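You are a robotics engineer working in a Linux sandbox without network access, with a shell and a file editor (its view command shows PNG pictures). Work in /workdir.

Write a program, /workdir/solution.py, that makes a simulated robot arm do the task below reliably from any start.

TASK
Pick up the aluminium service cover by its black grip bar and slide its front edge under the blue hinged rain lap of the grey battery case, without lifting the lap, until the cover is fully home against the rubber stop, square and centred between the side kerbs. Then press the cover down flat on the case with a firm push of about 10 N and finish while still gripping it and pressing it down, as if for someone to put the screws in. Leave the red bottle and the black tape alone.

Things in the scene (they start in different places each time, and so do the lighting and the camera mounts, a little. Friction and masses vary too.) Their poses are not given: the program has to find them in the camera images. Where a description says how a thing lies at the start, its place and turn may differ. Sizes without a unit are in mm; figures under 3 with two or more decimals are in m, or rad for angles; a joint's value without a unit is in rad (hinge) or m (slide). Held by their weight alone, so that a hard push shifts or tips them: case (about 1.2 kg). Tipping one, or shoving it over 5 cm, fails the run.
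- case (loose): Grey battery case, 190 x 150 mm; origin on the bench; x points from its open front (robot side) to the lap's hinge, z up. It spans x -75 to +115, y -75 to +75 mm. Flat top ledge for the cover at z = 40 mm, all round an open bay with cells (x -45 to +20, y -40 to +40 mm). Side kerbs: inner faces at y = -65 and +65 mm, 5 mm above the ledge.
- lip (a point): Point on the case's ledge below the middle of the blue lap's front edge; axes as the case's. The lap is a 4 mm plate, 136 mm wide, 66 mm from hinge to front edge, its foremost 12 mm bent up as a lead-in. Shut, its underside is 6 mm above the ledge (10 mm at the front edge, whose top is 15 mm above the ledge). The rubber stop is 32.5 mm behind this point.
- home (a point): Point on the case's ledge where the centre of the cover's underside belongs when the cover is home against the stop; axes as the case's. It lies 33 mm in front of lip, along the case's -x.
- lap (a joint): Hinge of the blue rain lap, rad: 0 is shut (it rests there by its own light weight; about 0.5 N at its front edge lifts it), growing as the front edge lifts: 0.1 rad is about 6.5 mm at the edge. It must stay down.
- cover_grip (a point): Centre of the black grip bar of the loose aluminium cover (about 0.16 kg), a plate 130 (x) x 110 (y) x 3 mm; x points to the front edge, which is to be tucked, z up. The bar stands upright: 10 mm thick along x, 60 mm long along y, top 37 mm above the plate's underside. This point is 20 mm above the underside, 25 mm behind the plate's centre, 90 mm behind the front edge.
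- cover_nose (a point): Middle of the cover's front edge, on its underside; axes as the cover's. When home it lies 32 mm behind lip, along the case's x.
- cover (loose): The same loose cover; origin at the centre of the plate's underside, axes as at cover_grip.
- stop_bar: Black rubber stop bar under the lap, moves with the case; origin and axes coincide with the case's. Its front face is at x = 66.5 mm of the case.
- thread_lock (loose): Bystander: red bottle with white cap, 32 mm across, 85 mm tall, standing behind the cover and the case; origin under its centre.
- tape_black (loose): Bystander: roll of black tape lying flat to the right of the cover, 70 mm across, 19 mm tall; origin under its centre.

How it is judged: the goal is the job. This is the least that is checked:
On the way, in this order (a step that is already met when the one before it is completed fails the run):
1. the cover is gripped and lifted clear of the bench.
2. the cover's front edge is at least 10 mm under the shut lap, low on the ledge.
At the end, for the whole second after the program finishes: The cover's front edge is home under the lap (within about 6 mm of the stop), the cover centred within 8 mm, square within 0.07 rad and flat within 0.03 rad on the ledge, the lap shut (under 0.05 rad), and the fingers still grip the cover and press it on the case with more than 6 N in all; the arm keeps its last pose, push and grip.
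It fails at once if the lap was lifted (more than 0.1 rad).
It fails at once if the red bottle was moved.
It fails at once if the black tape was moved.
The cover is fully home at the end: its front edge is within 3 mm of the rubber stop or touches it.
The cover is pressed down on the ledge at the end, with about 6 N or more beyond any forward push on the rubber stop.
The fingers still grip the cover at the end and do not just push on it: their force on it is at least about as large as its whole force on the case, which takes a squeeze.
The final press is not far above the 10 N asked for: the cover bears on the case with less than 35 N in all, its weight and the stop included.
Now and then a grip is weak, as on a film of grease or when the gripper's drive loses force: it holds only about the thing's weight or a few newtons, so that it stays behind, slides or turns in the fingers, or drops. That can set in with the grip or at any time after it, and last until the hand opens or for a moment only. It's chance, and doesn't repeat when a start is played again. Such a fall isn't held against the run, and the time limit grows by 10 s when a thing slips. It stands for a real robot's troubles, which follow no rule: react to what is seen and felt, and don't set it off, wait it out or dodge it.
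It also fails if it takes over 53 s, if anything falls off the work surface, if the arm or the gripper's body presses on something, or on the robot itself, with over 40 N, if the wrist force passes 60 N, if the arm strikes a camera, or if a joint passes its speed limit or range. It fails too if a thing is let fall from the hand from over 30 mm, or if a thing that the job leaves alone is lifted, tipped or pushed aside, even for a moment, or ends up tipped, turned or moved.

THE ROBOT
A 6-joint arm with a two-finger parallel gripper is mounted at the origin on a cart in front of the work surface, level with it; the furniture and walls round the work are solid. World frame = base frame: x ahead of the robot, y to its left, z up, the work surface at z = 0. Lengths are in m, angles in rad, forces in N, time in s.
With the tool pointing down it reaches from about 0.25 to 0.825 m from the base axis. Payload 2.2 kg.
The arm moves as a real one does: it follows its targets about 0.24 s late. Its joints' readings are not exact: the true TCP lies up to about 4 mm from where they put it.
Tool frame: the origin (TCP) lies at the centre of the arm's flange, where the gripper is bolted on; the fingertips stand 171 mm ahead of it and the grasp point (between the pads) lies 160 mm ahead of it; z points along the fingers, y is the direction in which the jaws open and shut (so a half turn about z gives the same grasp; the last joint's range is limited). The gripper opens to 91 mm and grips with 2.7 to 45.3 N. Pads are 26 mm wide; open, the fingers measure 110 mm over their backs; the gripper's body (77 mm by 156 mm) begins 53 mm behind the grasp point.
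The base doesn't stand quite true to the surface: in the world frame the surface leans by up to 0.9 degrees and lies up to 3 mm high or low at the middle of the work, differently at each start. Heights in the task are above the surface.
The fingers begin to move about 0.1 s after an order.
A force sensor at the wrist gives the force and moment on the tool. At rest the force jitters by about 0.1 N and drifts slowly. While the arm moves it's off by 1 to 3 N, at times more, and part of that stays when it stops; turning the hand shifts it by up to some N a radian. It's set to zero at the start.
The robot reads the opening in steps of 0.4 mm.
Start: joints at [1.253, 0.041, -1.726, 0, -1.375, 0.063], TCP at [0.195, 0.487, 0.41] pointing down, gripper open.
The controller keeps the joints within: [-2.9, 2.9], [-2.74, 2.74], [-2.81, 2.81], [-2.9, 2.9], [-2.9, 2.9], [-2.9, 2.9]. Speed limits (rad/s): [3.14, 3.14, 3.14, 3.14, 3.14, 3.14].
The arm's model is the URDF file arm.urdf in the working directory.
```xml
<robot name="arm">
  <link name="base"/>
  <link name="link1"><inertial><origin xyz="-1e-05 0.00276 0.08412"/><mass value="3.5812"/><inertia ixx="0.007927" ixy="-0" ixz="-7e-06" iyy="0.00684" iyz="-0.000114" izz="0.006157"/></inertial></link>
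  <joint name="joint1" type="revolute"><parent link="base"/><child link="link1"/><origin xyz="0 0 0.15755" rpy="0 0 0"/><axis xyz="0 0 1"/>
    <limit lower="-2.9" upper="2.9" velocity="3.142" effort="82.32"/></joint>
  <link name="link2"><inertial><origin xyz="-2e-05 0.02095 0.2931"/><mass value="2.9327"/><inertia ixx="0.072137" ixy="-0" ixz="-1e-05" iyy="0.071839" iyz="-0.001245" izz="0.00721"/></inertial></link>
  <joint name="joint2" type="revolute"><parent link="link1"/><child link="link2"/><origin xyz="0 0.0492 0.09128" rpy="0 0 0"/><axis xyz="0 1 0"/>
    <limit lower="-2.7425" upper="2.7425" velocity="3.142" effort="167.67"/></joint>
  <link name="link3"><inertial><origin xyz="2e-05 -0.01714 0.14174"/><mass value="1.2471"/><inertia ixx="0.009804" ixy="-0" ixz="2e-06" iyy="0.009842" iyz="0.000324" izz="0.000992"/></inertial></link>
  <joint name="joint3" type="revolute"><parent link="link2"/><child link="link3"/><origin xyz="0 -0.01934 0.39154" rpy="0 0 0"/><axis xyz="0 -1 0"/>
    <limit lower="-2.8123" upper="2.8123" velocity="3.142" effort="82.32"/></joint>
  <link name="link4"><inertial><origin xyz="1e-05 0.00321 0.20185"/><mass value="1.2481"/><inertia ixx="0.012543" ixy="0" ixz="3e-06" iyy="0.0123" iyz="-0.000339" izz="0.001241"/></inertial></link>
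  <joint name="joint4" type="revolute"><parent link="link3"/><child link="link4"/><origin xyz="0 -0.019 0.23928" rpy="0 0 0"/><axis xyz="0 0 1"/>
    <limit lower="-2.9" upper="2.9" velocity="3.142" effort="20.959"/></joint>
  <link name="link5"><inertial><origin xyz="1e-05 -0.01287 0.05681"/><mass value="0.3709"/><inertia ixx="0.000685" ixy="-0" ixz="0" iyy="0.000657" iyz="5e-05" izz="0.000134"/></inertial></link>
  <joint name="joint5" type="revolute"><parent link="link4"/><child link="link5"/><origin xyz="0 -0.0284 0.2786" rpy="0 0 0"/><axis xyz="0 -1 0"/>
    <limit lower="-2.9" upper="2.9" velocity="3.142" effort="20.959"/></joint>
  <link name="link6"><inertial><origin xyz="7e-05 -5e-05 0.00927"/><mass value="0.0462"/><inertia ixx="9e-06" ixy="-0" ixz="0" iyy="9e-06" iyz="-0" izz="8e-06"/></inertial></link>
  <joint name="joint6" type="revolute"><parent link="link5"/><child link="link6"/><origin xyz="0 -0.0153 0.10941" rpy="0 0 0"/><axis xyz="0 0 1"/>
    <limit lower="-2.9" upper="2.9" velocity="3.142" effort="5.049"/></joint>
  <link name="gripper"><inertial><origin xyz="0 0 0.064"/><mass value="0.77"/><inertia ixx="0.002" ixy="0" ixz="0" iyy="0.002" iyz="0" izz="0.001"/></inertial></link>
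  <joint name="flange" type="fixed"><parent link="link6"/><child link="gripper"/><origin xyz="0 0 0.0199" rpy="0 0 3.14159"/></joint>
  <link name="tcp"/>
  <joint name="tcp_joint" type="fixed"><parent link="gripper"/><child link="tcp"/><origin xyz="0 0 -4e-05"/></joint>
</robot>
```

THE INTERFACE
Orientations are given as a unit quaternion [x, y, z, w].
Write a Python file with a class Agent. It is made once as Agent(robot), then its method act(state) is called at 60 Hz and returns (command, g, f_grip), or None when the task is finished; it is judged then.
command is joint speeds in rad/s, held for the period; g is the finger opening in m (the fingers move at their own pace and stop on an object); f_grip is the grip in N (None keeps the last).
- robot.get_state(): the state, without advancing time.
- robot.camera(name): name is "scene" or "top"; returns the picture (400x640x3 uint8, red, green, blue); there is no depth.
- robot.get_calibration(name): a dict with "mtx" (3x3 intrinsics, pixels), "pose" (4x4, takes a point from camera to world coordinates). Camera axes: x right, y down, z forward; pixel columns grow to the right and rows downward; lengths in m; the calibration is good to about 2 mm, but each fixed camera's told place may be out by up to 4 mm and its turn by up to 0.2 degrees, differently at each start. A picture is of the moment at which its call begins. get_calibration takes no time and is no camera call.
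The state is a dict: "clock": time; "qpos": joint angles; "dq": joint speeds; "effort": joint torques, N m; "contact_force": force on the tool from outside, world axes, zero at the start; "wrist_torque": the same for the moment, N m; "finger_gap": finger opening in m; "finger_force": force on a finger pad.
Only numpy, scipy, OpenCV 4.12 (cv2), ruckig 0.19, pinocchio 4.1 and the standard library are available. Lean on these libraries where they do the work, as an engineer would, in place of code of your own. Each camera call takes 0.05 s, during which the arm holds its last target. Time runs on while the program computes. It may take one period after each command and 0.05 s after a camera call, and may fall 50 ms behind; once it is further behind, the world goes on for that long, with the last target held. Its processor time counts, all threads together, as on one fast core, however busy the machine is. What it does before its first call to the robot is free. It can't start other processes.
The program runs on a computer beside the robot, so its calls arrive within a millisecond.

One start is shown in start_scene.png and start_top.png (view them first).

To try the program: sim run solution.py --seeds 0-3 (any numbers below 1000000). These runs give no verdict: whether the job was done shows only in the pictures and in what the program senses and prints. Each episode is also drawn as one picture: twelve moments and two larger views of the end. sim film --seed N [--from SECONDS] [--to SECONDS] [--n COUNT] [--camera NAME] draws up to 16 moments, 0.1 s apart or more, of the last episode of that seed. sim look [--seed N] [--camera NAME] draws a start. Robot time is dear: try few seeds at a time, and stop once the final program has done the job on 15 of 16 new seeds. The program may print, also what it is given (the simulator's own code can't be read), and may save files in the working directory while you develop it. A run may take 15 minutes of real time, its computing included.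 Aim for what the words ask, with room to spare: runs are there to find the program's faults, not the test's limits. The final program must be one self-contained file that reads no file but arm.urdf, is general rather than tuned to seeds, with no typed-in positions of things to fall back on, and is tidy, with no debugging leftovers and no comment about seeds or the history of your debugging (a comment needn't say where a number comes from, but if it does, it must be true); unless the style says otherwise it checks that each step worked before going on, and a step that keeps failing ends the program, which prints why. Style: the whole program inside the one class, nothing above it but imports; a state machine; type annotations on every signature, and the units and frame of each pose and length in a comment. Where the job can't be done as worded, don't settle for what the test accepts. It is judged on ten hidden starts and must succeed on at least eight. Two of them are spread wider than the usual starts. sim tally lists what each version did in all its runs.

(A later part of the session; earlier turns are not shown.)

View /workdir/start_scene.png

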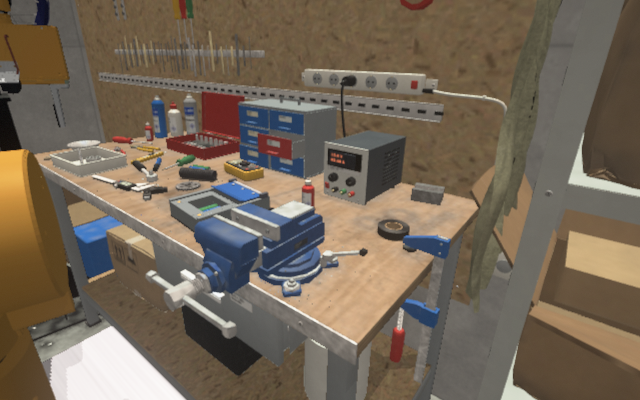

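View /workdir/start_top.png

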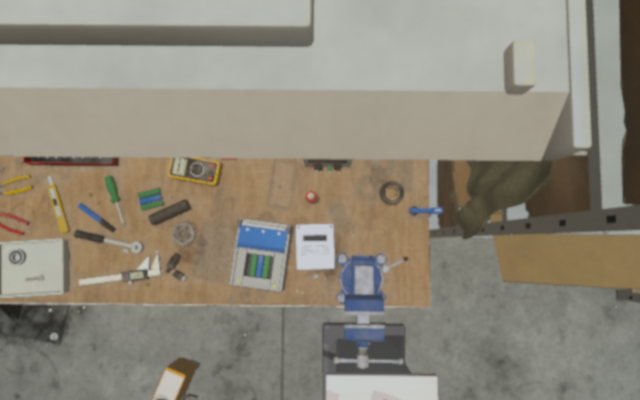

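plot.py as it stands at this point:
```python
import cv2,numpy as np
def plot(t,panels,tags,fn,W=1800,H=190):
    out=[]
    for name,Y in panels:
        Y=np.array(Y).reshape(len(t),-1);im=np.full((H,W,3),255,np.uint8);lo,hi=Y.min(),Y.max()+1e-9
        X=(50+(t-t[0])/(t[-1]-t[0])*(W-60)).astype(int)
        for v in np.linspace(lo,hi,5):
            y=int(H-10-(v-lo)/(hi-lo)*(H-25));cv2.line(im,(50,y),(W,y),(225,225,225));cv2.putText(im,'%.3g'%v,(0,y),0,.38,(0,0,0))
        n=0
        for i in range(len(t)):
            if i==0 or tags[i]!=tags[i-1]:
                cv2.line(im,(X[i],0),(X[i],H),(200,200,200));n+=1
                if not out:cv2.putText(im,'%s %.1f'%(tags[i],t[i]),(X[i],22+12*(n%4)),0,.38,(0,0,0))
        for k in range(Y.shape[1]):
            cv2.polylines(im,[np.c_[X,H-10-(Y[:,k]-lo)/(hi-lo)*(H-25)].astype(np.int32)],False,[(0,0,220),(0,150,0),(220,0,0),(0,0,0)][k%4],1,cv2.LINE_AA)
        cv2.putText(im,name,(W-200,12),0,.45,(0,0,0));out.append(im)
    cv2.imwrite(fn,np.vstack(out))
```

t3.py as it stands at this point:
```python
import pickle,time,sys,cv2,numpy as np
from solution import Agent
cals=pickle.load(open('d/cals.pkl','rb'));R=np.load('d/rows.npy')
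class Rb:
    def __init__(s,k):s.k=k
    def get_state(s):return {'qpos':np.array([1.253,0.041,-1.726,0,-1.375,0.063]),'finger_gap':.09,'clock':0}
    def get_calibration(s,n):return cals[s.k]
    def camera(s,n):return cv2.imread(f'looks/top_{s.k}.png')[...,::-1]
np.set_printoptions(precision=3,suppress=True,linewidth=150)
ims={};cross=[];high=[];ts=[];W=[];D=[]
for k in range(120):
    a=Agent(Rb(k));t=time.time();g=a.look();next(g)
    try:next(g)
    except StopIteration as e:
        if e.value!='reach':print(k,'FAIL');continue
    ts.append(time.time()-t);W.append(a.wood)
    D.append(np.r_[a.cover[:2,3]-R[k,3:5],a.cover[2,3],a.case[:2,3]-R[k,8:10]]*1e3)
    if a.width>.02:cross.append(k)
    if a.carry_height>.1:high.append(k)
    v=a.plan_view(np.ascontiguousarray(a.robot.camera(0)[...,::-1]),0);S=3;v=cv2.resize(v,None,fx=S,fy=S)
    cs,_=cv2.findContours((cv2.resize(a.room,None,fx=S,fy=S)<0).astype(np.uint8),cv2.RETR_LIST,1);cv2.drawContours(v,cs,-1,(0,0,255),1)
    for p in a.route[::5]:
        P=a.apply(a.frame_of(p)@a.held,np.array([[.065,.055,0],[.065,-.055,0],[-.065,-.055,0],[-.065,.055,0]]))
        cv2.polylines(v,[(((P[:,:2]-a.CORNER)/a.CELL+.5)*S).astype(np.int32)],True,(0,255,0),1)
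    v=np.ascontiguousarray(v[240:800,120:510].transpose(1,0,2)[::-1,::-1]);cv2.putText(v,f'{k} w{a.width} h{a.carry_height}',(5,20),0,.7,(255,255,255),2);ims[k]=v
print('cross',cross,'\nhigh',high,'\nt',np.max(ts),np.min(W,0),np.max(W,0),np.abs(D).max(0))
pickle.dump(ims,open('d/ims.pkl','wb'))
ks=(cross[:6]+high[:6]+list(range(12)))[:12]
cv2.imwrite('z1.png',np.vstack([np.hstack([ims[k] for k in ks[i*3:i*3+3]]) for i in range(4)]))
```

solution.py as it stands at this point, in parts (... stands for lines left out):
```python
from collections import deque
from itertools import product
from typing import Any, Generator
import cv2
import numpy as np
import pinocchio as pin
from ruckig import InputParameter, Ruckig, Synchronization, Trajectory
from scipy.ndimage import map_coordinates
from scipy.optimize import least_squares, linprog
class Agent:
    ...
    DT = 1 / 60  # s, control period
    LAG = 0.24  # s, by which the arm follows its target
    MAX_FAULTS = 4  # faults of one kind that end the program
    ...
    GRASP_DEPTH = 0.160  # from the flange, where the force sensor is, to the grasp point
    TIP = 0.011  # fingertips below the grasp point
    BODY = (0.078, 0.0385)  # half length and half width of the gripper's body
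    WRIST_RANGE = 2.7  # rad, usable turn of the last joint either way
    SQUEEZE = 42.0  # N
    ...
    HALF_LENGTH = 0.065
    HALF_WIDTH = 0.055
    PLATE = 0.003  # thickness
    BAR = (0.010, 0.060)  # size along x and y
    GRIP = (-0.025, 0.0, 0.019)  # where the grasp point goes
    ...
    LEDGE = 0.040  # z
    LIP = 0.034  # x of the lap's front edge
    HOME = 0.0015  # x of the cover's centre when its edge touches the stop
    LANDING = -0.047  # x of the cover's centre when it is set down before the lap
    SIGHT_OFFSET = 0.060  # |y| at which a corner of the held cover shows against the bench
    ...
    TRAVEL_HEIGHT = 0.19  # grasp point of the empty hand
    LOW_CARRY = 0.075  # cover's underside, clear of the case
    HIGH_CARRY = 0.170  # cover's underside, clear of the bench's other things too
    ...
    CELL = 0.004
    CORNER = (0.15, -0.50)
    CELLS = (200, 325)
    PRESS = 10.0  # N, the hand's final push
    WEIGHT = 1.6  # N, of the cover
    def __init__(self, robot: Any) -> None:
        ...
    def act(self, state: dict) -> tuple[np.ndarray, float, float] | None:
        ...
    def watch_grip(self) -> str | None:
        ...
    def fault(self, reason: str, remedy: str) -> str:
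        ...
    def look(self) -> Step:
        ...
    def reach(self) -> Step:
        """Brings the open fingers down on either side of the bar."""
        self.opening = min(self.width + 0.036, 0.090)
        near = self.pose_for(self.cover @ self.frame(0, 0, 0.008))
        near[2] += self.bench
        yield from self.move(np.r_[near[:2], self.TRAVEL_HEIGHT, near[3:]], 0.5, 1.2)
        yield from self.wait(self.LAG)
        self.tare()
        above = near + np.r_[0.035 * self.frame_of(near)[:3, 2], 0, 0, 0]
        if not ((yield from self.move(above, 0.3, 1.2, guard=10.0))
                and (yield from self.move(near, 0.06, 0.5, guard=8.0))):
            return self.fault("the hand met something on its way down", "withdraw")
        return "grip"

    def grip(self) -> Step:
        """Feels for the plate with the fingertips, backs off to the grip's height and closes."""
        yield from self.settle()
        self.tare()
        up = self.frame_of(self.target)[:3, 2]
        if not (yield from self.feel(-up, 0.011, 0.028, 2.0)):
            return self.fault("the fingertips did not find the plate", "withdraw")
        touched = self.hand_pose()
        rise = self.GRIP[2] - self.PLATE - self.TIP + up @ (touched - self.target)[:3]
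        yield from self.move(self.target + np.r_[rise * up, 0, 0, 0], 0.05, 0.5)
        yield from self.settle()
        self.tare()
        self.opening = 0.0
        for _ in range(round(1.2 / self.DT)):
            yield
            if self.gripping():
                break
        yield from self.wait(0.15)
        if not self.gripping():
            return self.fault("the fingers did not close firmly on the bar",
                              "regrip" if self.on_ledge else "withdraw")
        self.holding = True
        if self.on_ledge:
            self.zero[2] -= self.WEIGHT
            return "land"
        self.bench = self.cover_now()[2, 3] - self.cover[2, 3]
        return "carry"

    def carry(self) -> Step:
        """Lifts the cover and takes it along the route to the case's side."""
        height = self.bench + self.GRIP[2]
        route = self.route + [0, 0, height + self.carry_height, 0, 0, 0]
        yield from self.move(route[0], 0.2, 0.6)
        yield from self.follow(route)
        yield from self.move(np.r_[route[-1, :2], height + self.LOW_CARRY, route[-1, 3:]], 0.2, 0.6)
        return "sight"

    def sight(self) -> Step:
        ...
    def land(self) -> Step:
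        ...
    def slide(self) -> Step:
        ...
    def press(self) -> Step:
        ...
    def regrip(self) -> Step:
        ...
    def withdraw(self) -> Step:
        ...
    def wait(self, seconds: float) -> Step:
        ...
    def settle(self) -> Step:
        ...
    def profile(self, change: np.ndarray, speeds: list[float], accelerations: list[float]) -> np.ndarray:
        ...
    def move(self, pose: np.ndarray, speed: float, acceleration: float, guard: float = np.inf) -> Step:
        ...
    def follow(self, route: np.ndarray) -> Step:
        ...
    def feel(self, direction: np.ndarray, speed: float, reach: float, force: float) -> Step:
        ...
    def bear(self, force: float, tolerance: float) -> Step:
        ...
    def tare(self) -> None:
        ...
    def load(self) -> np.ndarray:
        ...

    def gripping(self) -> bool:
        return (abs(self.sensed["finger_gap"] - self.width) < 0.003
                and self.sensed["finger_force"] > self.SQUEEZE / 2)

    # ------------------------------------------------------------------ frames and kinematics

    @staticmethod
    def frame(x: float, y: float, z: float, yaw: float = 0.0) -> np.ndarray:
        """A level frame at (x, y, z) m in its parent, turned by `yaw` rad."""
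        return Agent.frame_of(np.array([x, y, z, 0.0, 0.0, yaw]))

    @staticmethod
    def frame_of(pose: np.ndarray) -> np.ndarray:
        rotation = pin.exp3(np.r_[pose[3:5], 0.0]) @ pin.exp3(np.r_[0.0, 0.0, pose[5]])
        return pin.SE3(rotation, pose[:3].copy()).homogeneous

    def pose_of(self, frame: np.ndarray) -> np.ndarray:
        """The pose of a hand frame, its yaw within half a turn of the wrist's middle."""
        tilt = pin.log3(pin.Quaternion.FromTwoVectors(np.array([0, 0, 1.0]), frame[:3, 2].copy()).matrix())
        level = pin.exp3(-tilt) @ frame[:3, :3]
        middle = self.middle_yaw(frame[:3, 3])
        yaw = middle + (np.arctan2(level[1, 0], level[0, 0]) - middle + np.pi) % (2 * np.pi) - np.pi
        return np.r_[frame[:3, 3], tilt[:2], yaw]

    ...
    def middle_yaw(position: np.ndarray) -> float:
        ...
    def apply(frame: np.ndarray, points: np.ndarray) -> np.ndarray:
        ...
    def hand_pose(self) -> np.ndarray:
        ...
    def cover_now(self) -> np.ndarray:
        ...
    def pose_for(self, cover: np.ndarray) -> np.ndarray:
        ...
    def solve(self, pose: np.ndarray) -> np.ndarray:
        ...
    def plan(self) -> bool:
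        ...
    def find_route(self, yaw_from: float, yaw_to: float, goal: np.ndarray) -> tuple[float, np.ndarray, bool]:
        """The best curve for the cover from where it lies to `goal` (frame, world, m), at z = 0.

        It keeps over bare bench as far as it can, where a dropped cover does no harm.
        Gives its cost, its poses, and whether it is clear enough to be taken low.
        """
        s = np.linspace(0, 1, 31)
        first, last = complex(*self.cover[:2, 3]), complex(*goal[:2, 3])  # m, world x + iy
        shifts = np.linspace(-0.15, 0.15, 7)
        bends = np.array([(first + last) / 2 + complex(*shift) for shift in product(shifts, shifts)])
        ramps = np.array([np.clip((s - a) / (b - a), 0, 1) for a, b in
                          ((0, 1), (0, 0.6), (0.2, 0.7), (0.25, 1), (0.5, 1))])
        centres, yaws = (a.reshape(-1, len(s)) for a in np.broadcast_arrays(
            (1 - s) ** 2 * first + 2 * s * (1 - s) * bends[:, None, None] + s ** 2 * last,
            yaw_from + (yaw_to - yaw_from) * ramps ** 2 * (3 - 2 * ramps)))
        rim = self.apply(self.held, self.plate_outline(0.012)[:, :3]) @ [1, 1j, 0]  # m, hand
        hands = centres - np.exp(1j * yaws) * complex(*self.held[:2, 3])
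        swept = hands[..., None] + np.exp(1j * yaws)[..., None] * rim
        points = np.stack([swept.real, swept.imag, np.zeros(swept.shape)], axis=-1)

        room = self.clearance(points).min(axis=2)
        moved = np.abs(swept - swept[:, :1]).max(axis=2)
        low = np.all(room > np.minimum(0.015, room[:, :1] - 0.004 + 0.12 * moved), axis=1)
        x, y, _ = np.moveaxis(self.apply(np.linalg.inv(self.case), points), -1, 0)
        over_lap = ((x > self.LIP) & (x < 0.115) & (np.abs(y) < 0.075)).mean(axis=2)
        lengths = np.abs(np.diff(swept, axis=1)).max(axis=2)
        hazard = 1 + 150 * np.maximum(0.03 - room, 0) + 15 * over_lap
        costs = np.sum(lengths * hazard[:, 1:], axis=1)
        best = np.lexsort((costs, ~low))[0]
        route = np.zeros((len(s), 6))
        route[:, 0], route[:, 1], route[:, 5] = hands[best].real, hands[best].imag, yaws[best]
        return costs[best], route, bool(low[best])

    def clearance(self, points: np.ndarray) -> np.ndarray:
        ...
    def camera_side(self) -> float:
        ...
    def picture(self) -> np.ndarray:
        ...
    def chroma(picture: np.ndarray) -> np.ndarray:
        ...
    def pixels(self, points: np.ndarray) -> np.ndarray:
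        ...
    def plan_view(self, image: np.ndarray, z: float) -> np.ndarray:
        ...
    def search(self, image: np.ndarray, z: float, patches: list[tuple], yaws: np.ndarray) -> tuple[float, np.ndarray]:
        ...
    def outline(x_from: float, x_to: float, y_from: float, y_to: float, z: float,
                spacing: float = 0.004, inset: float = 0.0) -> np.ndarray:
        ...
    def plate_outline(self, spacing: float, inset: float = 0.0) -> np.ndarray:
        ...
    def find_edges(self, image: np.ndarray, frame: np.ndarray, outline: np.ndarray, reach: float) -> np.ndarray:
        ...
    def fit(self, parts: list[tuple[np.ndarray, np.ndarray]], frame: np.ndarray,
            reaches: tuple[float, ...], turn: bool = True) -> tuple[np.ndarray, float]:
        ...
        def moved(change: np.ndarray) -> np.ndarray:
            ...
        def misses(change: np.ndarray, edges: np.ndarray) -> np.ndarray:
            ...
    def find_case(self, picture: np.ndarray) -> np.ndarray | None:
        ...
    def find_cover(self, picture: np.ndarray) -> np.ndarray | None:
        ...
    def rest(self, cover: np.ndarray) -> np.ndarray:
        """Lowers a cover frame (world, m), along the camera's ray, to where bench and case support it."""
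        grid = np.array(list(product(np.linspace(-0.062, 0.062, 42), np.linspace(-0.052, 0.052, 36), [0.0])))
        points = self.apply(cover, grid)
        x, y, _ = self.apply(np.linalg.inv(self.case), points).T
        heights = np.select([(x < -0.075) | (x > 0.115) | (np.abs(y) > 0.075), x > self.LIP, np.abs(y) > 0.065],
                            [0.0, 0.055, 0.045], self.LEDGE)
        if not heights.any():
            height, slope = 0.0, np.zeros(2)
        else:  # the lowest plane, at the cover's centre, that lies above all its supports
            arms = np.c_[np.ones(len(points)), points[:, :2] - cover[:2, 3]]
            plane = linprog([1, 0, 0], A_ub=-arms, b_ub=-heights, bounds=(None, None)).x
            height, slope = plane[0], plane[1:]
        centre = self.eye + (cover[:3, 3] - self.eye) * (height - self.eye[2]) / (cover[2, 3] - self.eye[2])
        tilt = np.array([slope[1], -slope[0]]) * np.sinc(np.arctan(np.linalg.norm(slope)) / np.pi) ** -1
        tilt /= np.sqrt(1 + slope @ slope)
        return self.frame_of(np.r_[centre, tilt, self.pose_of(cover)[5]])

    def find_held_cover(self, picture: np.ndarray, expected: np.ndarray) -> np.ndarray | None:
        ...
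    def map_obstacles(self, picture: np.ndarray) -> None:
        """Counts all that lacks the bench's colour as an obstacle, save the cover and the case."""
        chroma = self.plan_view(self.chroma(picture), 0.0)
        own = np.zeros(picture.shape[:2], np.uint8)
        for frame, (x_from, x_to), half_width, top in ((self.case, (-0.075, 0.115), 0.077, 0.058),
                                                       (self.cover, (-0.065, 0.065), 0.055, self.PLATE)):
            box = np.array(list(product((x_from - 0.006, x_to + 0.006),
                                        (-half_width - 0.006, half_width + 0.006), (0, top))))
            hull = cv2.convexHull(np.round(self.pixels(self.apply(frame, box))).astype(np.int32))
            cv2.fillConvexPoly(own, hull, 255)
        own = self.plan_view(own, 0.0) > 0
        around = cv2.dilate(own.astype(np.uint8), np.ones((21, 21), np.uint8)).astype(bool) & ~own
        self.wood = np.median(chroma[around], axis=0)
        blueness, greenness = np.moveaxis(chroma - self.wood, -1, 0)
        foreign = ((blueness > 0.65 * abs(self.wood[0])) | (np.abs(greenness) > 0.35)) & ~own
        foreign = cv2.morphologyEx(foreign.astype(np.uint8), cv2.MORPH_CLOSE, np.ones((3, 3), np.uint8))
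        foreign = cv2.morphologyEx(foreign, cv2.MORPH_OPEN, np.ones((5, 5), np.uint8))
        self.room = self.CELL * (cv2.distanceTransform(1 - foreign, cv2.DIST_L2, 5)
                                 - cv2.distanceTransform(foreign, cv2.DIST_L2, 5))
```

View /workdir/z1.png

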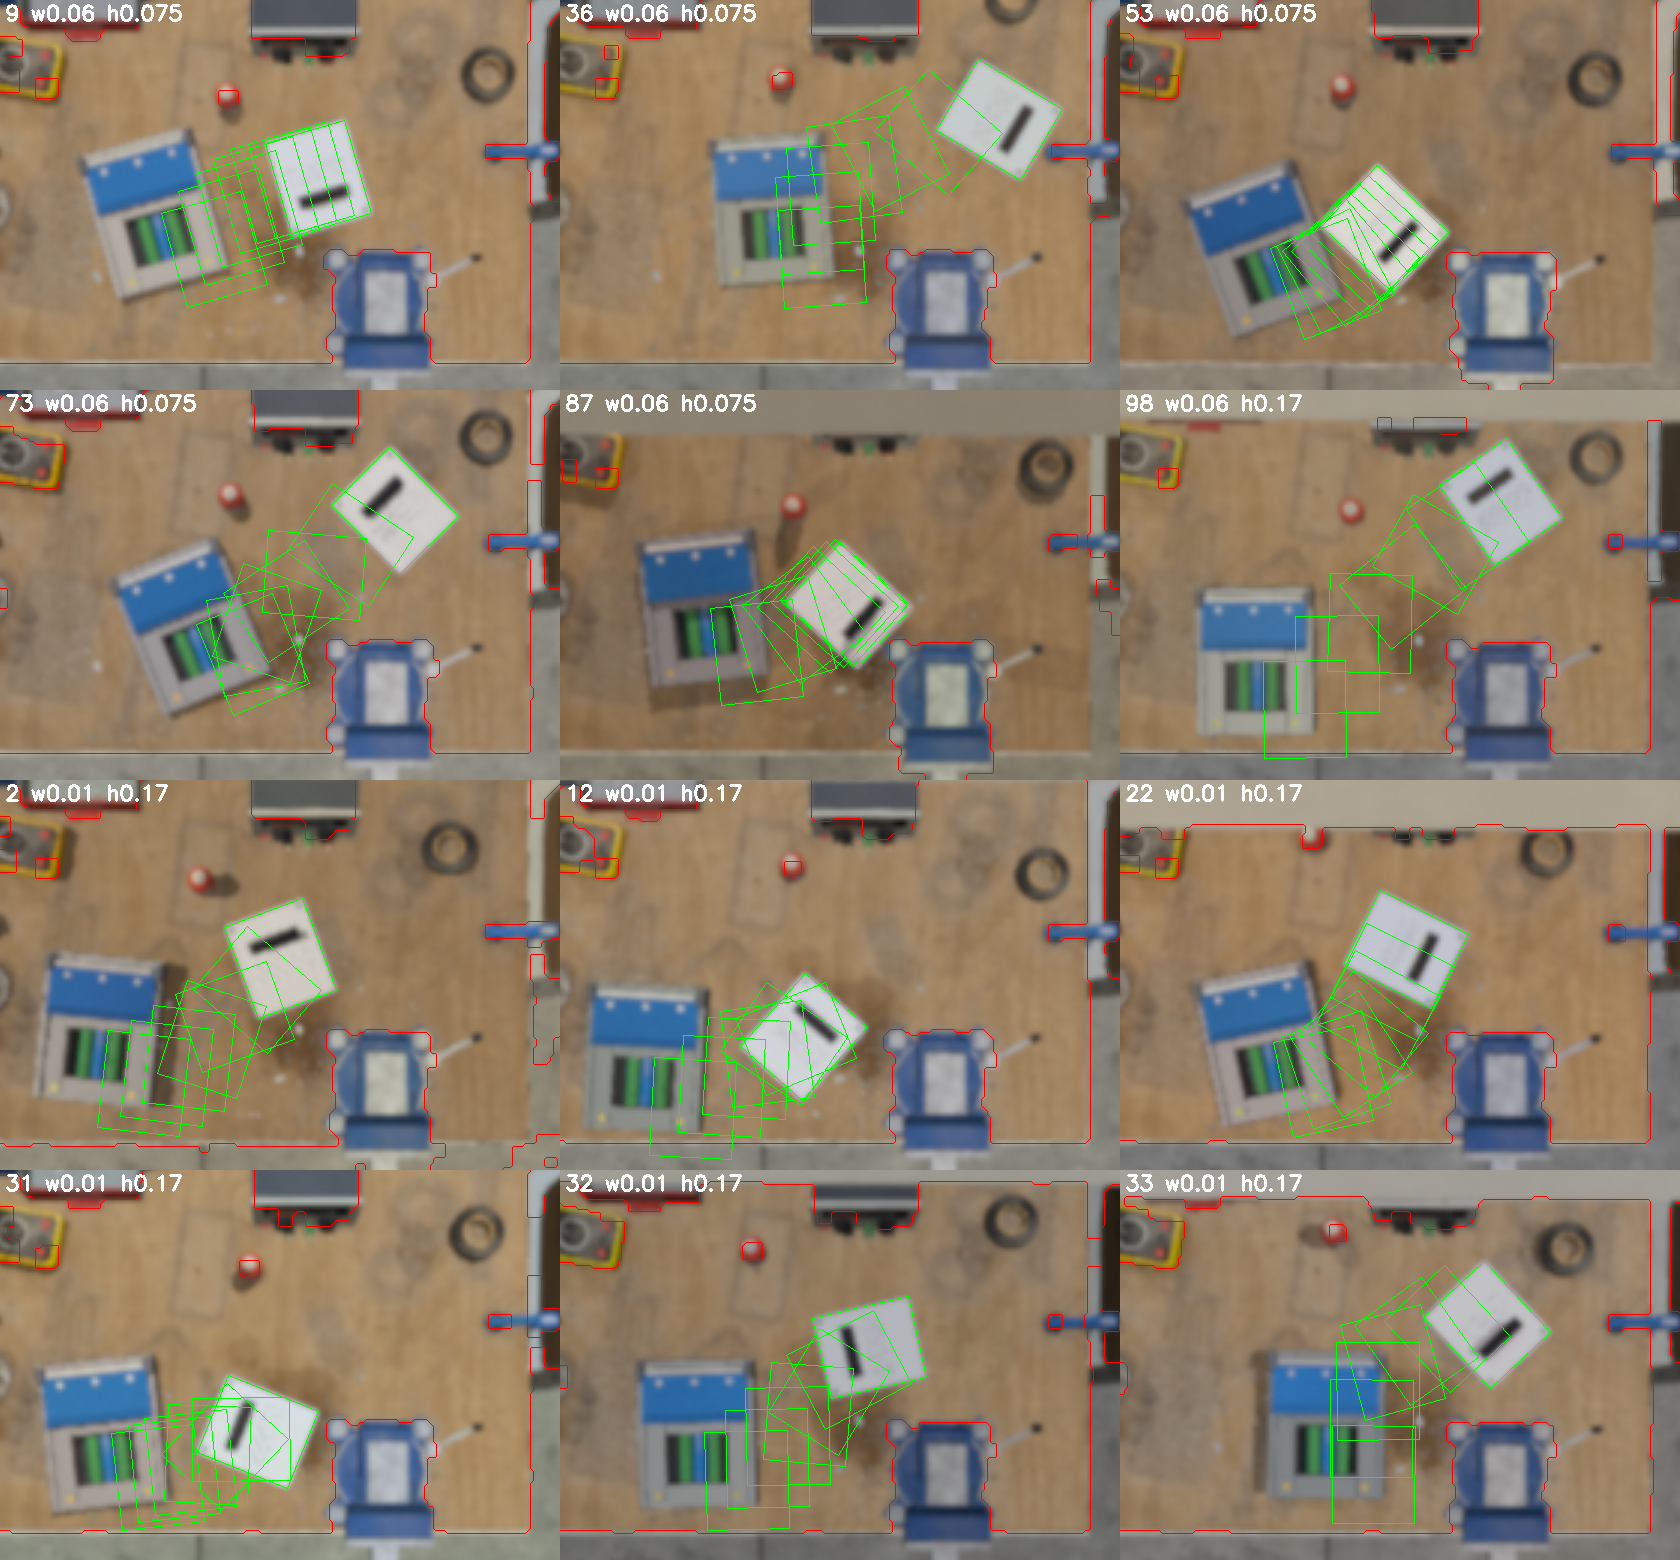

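```bash
cd /workdir; python3 - <<'E'
s=open('solution.py').read()
a=s.index("        blueness, greenness = np.moveaxis(chroma - self.wood");b=s.index("        self.room = self.CELL * (cv2.dist")
s=s[:a]+'''        blueness, greenness = np.moveaxis(chroma - self.wood, -1, 0)
        light = self.plan_view(picture[..., 0], 0.0)
        dull = (blueness > 0.5 * abs(self.wood[0])) | (light < 0.17 * np.median(light[around]))
        red = greenness < -0.15
        foreign = cv2.morphologyEx((dull & ~own).astype(np.uint8), cv2.MORPH_OPEN, np.ones((4, 4), np.uint8))
        foreign |= cv2.dilate((red & ~own).astype(np.uint8), np.ones((3, 3), np.uint8))
        foreign = cv2.morphologyEx(foreign, cv2.MORPH_CLOSE, np.ones((5, 5), np.uint8))
'''.replace("np.ones((4, 4), np.uint8)","np.ones((5, 5), np.uint8)")+s[b:]
a=s.index("        room = self.clearance(points).min(axis=2)");b=s.index("        x, y, _ = np.moveaxis(self.apply(np.linalg.inv(self.case), points)")
s=s[:a]+'''        room = self.clearance(points)
        needed = np.full(room.shape, 0.015)  # m; less near an end that has less
        for end in ([0], [-1]):
            needed = np.minimum(needed, room[:, end] - 0.004 + 0.12 * np.abs(swept - swept[:, end]))
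        low = np.all(room > needed, axis=(1, 2))
'''+s[b:]
s=s.replace("hazard = 1 + 150 * np.maximum(0.03 - room, 0) + 15 * over_lap","hazard = 1 + 100 * np.maximum(0.025 - room.min(axis=2), 0) + 30 * over_lap")
open('solution.py','w').write(s)
t=open('t3.py').read()
t=t.replace("ks=(cross[:6]+high[:6]+list(range(12)))[:12]","D=np.array(D);o=np.argsort(-np.abs(D[:,:2]).max(1))[:4];print(o,D[o]);ks=([87,98,83,39,13]+high[:6]+list(o)+list(range(12)))[:15]").replace("range(4)]))","range(5)]))")
t=t.replace("    if a.width>.02","    pic=a.picture();red=cv2.GaussianBlur(a.plan_view(a.chroma(pic)[...,1],0),(0,0),3)[160:215,95:150];j,i=np.unravel_index(red.argmin(),red.shape)\n    if a.room[160+j,95+i]>-.012:print('bottle?',k,a.room[160+j,95+i],red.min())\n    if a.width>.02")
open('t3.py','w').write(t)
E
OMP_NUM_THREADS=1 python3 t3.py
```

View /workdir/z1.png

```text
bottle? 0 -0.008 -0.1291223
bottle? 18 -0.004 -0.09836799
bottle? 37 0.004 -0.060479585
bottle? 38 -0.008 -0.1320111
bottle? 40 -0.008 -0.15104745
bottle? 99 0.12638758 0.014788521
bottle? 100 0.13757521 -0.032023214
bottle? 101 -0.0112000005 -0.2663567
bottle? 102 -0.008 -0.13759384
bottle? 103 -0.0112000005 -0.19753927
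cross [9, 20, 36, 39, 46, 53, 59, 66, 73, 77, 83, 87, 98, 101, 103, 111, 119] 
high [17, 23, 29, 42, 45, 46, 59, 63, 74, 81, 82, 88, 92, 107, 109] 
t 0.8311450481414795 [-1.267  0.048] [-0.694  0.145] [3.358 2.601 0.    0.24  0.258]
[117  67  53 104] [[-3.358 -1.016  0.    -0.213 -0.258]
 [-0.866  2.601  0.    -0.059  0.044]
 [ 0.754  2.042  0.    -0.087 -0.005]
 [-1.476 -2.035  0.    -0.068  0.002]]
```

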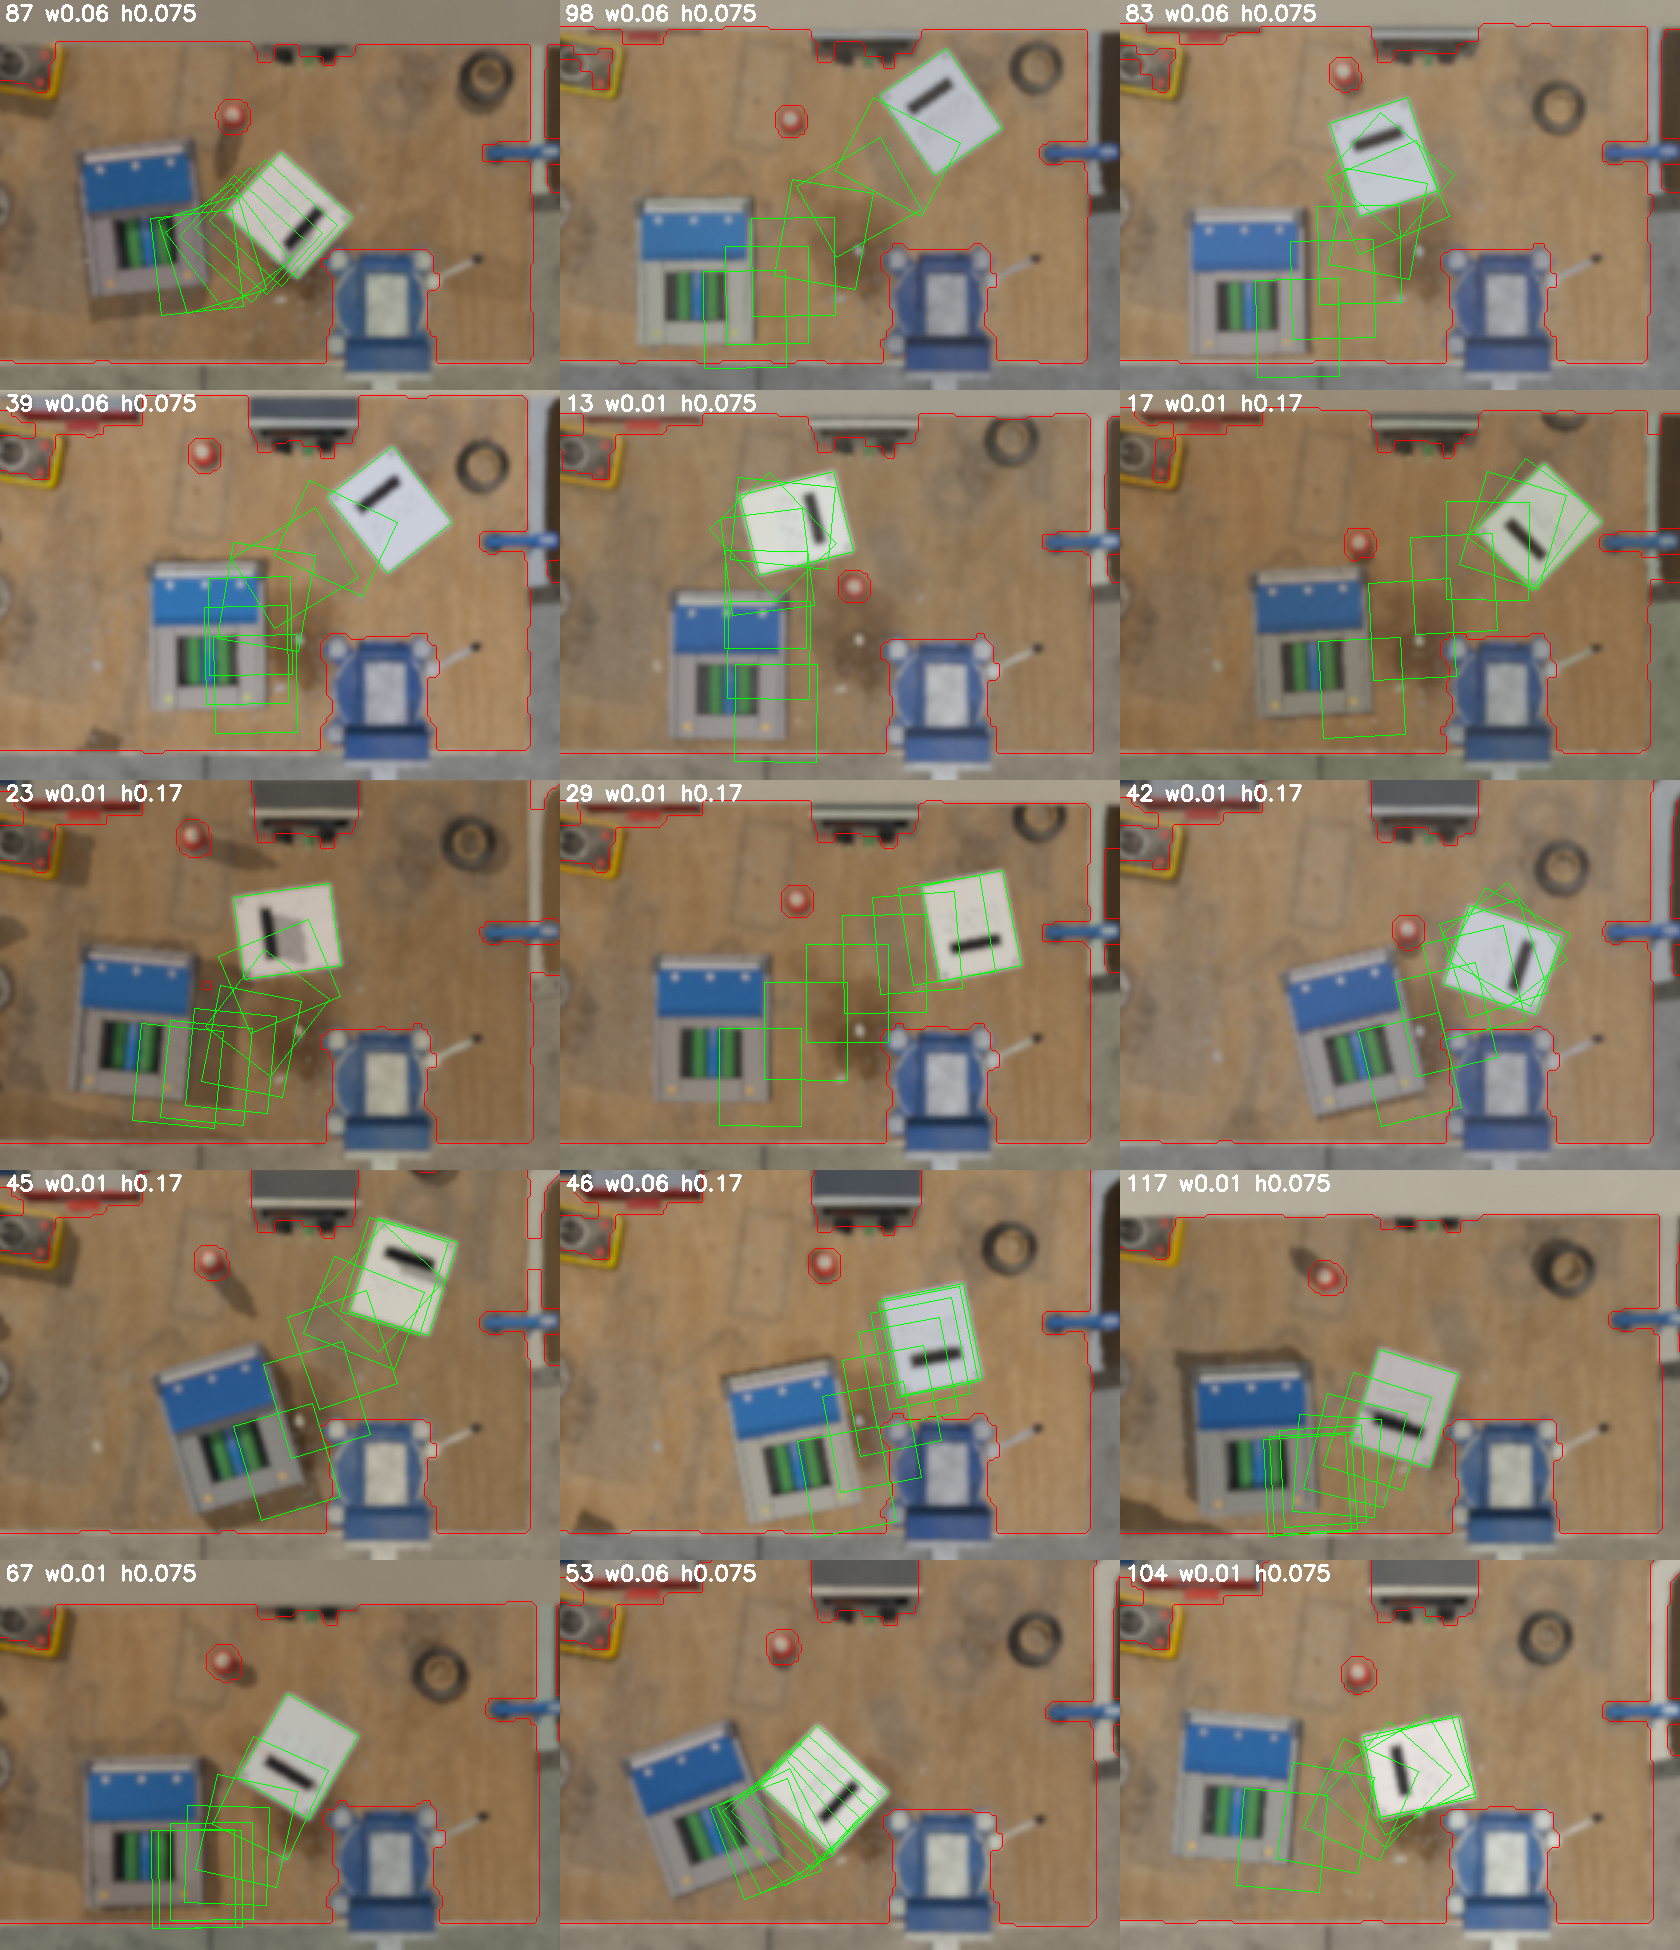

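```bash
cd /workdir; python3 - <<'E'
s=open('solution.py').read()
a=s.index("        foreign = cv2.morphologyEx((dull");b=s.index("        self.room = self.CELL * (cv2.dist")
s=s[:a]+'''        square = np.ones((3, 3), np.uint8)
        foreign = cv2.morphologyEx((dull & ~own).astype(np.uint8), cv2.MORPH_OPEN, square)
        foreign |= cv2.dilate((red & ~own).astype(np.uint8), square)
        foreign = cv2.morphologyEx(foreign, cv2.MORPH_CLOSE, square, iterations=2)
        _, blobs, stats, _ = cv2.connectedComponentsWithStats(foreign)
        foreign[stats[blobs, cv2.CC_STAT_AREA] < 25] = 0  # chips and specks
'''+s[b:]
s=s.replace("light < 0.17 *","light < 0.2 *")
a=s.index("        room = self.clearance(points)\n");b=s.index("        over_lap = ")
s=s[:a]+'''        room = self.clearance(points)
        needed = np.minimum(0.015, room[:, :1] - 0.004 + 0.12 * np.abs(swept - swept[:, :1]))
        x, y, _ = np.moveaxis(self.apply(np.linalg.inv(self.case), points), -1, 0)
        before_case = (x < -0.055) & (np.abs(y) < 0.12)  # where the bench may end
        low = np.all((room > needed) | before_case, axis=(1, 2))
'''+s[b:]
s=s.replace('''        height = self.bench + self.GRIP[2]
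        route = self.route + [0, 0, height + self.carry_height, 0, 0, 0]
''','''        route = self.route + [0, 0, self.bench + self.carry_height + self.GRIP[2], 0, 0, 0]
''').replace('''        yield from self.move(np.r_[route[-1, :2], height + self.LOW_CARRY, route[-1, 3:]], 0.2, 0.6)
''','')
s=s.replace('''            self.tare()
            above = self.case @ self.frame(self.LANDING, 0, self.bench + self.LEDGE + 0.013)
            if (yield from self.move(self.pose_for(above), 0.12, 0.5, guard=6.0)):
''','''            self.tare()
            above = self.pose_for(self.case @ self.frame(self.LANDING, 0, self.bench + self.LEDGE + 0.013))
            if self.carry_height > self.LOW_CARRY:
                yield from self.move(np.r_[above[:2], self.target[2], above[3:]], 0.2, 0.6)
            if (yield from self.move(above, 0.15, 0.5, guard=7.0)):
''')
s=s.replace('''        tilt = np.array([slope[1], -slope[0]]) * np.sinc(np.arctan(np.linalg.norm(slope)) / np.pi) ** -1
        tilt /= np.sqrt(1 + slope @ slope)
        return self.frame_of(np.r_[centre, tilt, self.pose_of(cover)[5]])''','''        return self.frame_of(np.r_[centre, self.tilt_to(np.r_[-slope, 1.0])[:2], self.pose_of(cover)[5]])''')
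s=s.replace('''        tilt = pin.log3(pin.Quaternion.FromTwoVectors(np.array([0, 0, 1.0]), frame[:3, 2].copy()).matrix())
''','''        tilt = self.tilt_to(frame[:3, 2])
''').replace('''    @staticmethod
    def middle_yaw''','''    @staticmethod
    def tilt_to(up: np.ndarray) -> np.ndarray:
        """The rotation vector (rad, world) that takes the vertical to a direction."""
        return pin.log3(pin.Quaternion.FromTwoVectors(np.array([0, 0, 1.0]), up.copy()).matrix())

    @staticmethod
    def middle_yaw''')
open('solution.py','w').write(s)
E
OMP_NUM_THREADS=1 python3 t3.py
cat > devtail.py <<'E'

import pickle,time
Base=Agent
class Agent(Base):
    def __init__(s,robot):
        s.log=[];s.pics=[];s.after=None;s.notes=[];super().__init__(robot)
    def picture(s):
        im=s.robot.camera('top');s.pics.append((s.state,s.hand_pose(),im,s.held.copy(),s.bench));return ((im.astype(np.float32)+4)/259)**2.2
    def find_held_cover(s,p,e):
        r=super().find_held_cover(p,e)
        print('sight',None if r is None else np.round((np.linalg.inv(e)@r)[:2,3]*1e3,1),'bench %.1f w %g h %g'%(s.bench*1e3,s.width,s.carry_height));s.notes.append((e,r));return r
    def post(s):
        t=s.sensed['clock'];F=[]
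        for _ in range(60):
            yield
            F.append(s.load())
        F=np.array(F);C=s.cover_now();R=C[:3,:3];L=F[-10:].mean(0);fl=(s.frame_of(s.hand_pose())@[0,0,.16,1])[:3]
        M=R.T@(L[3:]+np.cross(fl-C[:3,3],L[:3]));f=R.T@L[:3]
        print('END t=%.1f Fz %.1f..%.1f f'%(t,F[:,2].min(),F[:,2].max()),f.round(1),'cop',np.round([-M[1]/f[2]*1e3,M[0]/f[2]*1e3]),'tilt',np.round(s.hand_pose()[3:5]*1e3,1),'fk',np.round((np.linalg.inv(s.case)@C)[:2,3]*1e3,1),'ff %.0f'%s.sensed['finger_force'])
        s.state='post';s.holding=False;s.target[2]+=.001;yield from s.wait(.3)
        yield from Base.withdraw(s);yield from s.wait(.2)
        p=s.picture();old=s.case;new=s.find_case(p);o=s.plate_outline(.002,.008);o=o[o[:,0]<.02]
        c,sh=s.fit([(np.ascontiguousarray(p[...,2]),o)],new@s.frame(s.HOME,0,.04),(2,1.5));rel=np.linalg.inv(new)@c
        print('TRUTH gap %.1f y %.1f yaw %.3f share %.2f caseshift'%((s.HOME-rel[0,3])*1e3,rel[1,3]*1e3,np.arctan2(rel[1,0],rel[0,0]),sh),np.round((np.linalg.inv(old)@new)[:2,3]*1e3,1))
        return 'done'
    def act(s,st):
        s.sensed=st
        s.log.append((s.state,np.r_[st['clock'],s.target,s.hand_pose(),st['contact_force'],st['wrist_torque'],st['finger_gap'],st['finger_force'],s.zero]))
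        r=super().act(st)
        if r is None and s.after is None and s.state=='press':
            s.after=1;s.routine=s.post();s.watch_grip=lambda:None;return np.zeros(6),s.opening,s.SQUEEZE
        if r is None or len(s.log)%300==0:
            if not hasattr(s,'fn'):s.fn='/workdir/d/r_%d.pkl'%(time.time()*1000);print(s.fn[-17:])
            pickle.dump((s.log,s.pics,s.robot.get_calibration('top'),s.notes,s.case),open(s.fn,'wb'))
        return r
E
cat > dv.sh <<'E'
cd /workdir; cat solution.py devtail.py $2 > dev.py; sim run dev.py --seeds $1 | grep -v -e '^  printed' -e 'drawn, pic' | sed 's/(forces smoothed.*limit)//'
E
cat > v.py <<'E'
import pickle,glob,sys
from plot import *
log,pics,*_=pickle.load(open(glob.glob('d/r_*%s*'%sys.argv[1])[0],'rb'))
t0,t1=(map(float,sys.argv[2:4]) if len(sys.argv)>2 else (0,99))
log=[l for l in log if t0<=l[1][0]<=t1 and l[0]!='post']
tags=[l[0] for l in log];L=np.array([l[1] for l in log]);t=L[:,0];zf=L[-1,9]
plot(t,[('F',np.clip(L[:,13:16]-L[:,21:24],-8,16)),('M',L[:,16:19]-L[:,24:27]),('z',np.clip(L[:,[3,9]],0,.2)*1e3),('zfine',np.clip(L[:,[3,9]]-zf,-.004,.005)*1e3),('err',np.clip(L[:,7:10]-L[:,1:4],-.005,.005)*1e3),('tilt',np.clip(L[:,[10,11,4,5]],-.08,.08)),('gap',np.clip(L[:,19],0,.065)*1e3),('ff',L[:,20])],tags,'z1.png',H=170)
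E
bash dv.sh 0-3
```

```text
bottle? 0 -0.008 -0.1291223
bottle? 18 -0.004 -0.09836799
bottle? 37 0.004 -0.060479585
bottle? 38 -0.008 -0.1320111
bottle? 40 -0.008 -0.15104745
bottle? 99 0.12638758 0.014788521
bottle? 100 0.13757521 -0.032023214
bottle? 101 -0.0112000005 -0.2663567
bottle? 102 -0.008 -0.13759384
bottle? 103 -0.0112000005 -0.19753927
cross [9, 20, 36, 39, 46, 53, 59, 65, 66, 73, 77, 83, 87, 98, 101, 103, 111, 119] 
high [17, 29, 42, 45, 46, 58, 59, 63, 74, 81, 82, 88, 92, 107] 
t 0.8400013446807861 [-1.267  0.048] [-0.694  0.145] [3.358 2.601 0.    0.24  0.258]
[117  67  53 104] [[-3.358 -1.016  0.    -0.213 -0.258]
 [-0.866  2.601  0.    -0.059  0.044]
 [ 0.754  2.042  0.    -0.087 -0.005]
 [-1.476 -2.035  0.    -0.068  0.002]]
seed 0: stopped at 63.00 s: out of time (63.0 s, 1.43 s of it while the program computed)
  peaks : {'wrist_N': 26.53, 'joint_speed': 0.7}
    1799214831361.pkl
    sight [ 2.2 -0.1] bench 4.8 w 0.01 h 0.075
    18.8 s, land: the press did not settle; going to 'withdraw'
    sight [2.  0.3] bench 7.4 w 0.06 h 0.075
    39.3 s, land: the press did not settle; going to 'withdraw'
    sight [1.9 0.3] bench 7.3 w 0.06 h 0.075
    60.7 s, land: the press did not settle; going to 'withdraw'
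seed 1: stopped at 53.00 s: out of time (53.0 s, 1.32 s of it while the program computed)
  peaks : {'wrist_N': 22.63, 'joint_speed': 0.75}
    1799214831745.pkl
    sight [-2.9  4.9] bench 2.9 w 0.01 h 0.075
    19.9 s, land: the press did not settle; going to 'withdraw'
    sight [-2.7 -0.1] bench 4.2 w 0.01 h 0.075
    41.2 s, land: the press did not settle; going to 'withdraw'
    sight [-2.9 -0.3] bench 4.2 w 0.01 h 0.075
seed 2: stopped at 73.00 s: out of time (73.0 s, 1.79 s of it while the program computed)
  peaks : {'wrist_N': 23.72, 'joint_speed': 0.69}
    1799214831221.pkl
    sight [1.8 0.2] bench 2.8 w 0.01 h 0.075
    20.6 s, land: the press did not settle; going to 'withdraw'
    sight [1.8 0.1] bench 4.5 w 0.06 h 0.075
    41.2 s, land: the press did not settle; going to 'withdraw'
    sight [ 1.4 -0.2] bench 4.6 w 0.06 h 0.075
    58.6 s, land: the cover gave way under the press; going to 'withdraw'
    sight [ 1.6 -0.1] bench 4.6 w 0.06 h 0.075
seed 3: stopped at 53.00 s: out of time (53.0 s, 1.48 s of it while the program computed)
  peaks : {'wrist_N': 25.54, 'joint_speed': 0.69}
    1799214832434.pkl
    sight [-2.9 -2.9] bench 0.4 w 0.01 h 0.075
    20.2 s, land: the press did not settle; going to 'withdraw'
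    sight [ 3.8 -2.7] bench -3.2 w 0.06 h 0.075
    41.4 s, land: the press did not settle; going to 'withdraw'
4 run
```

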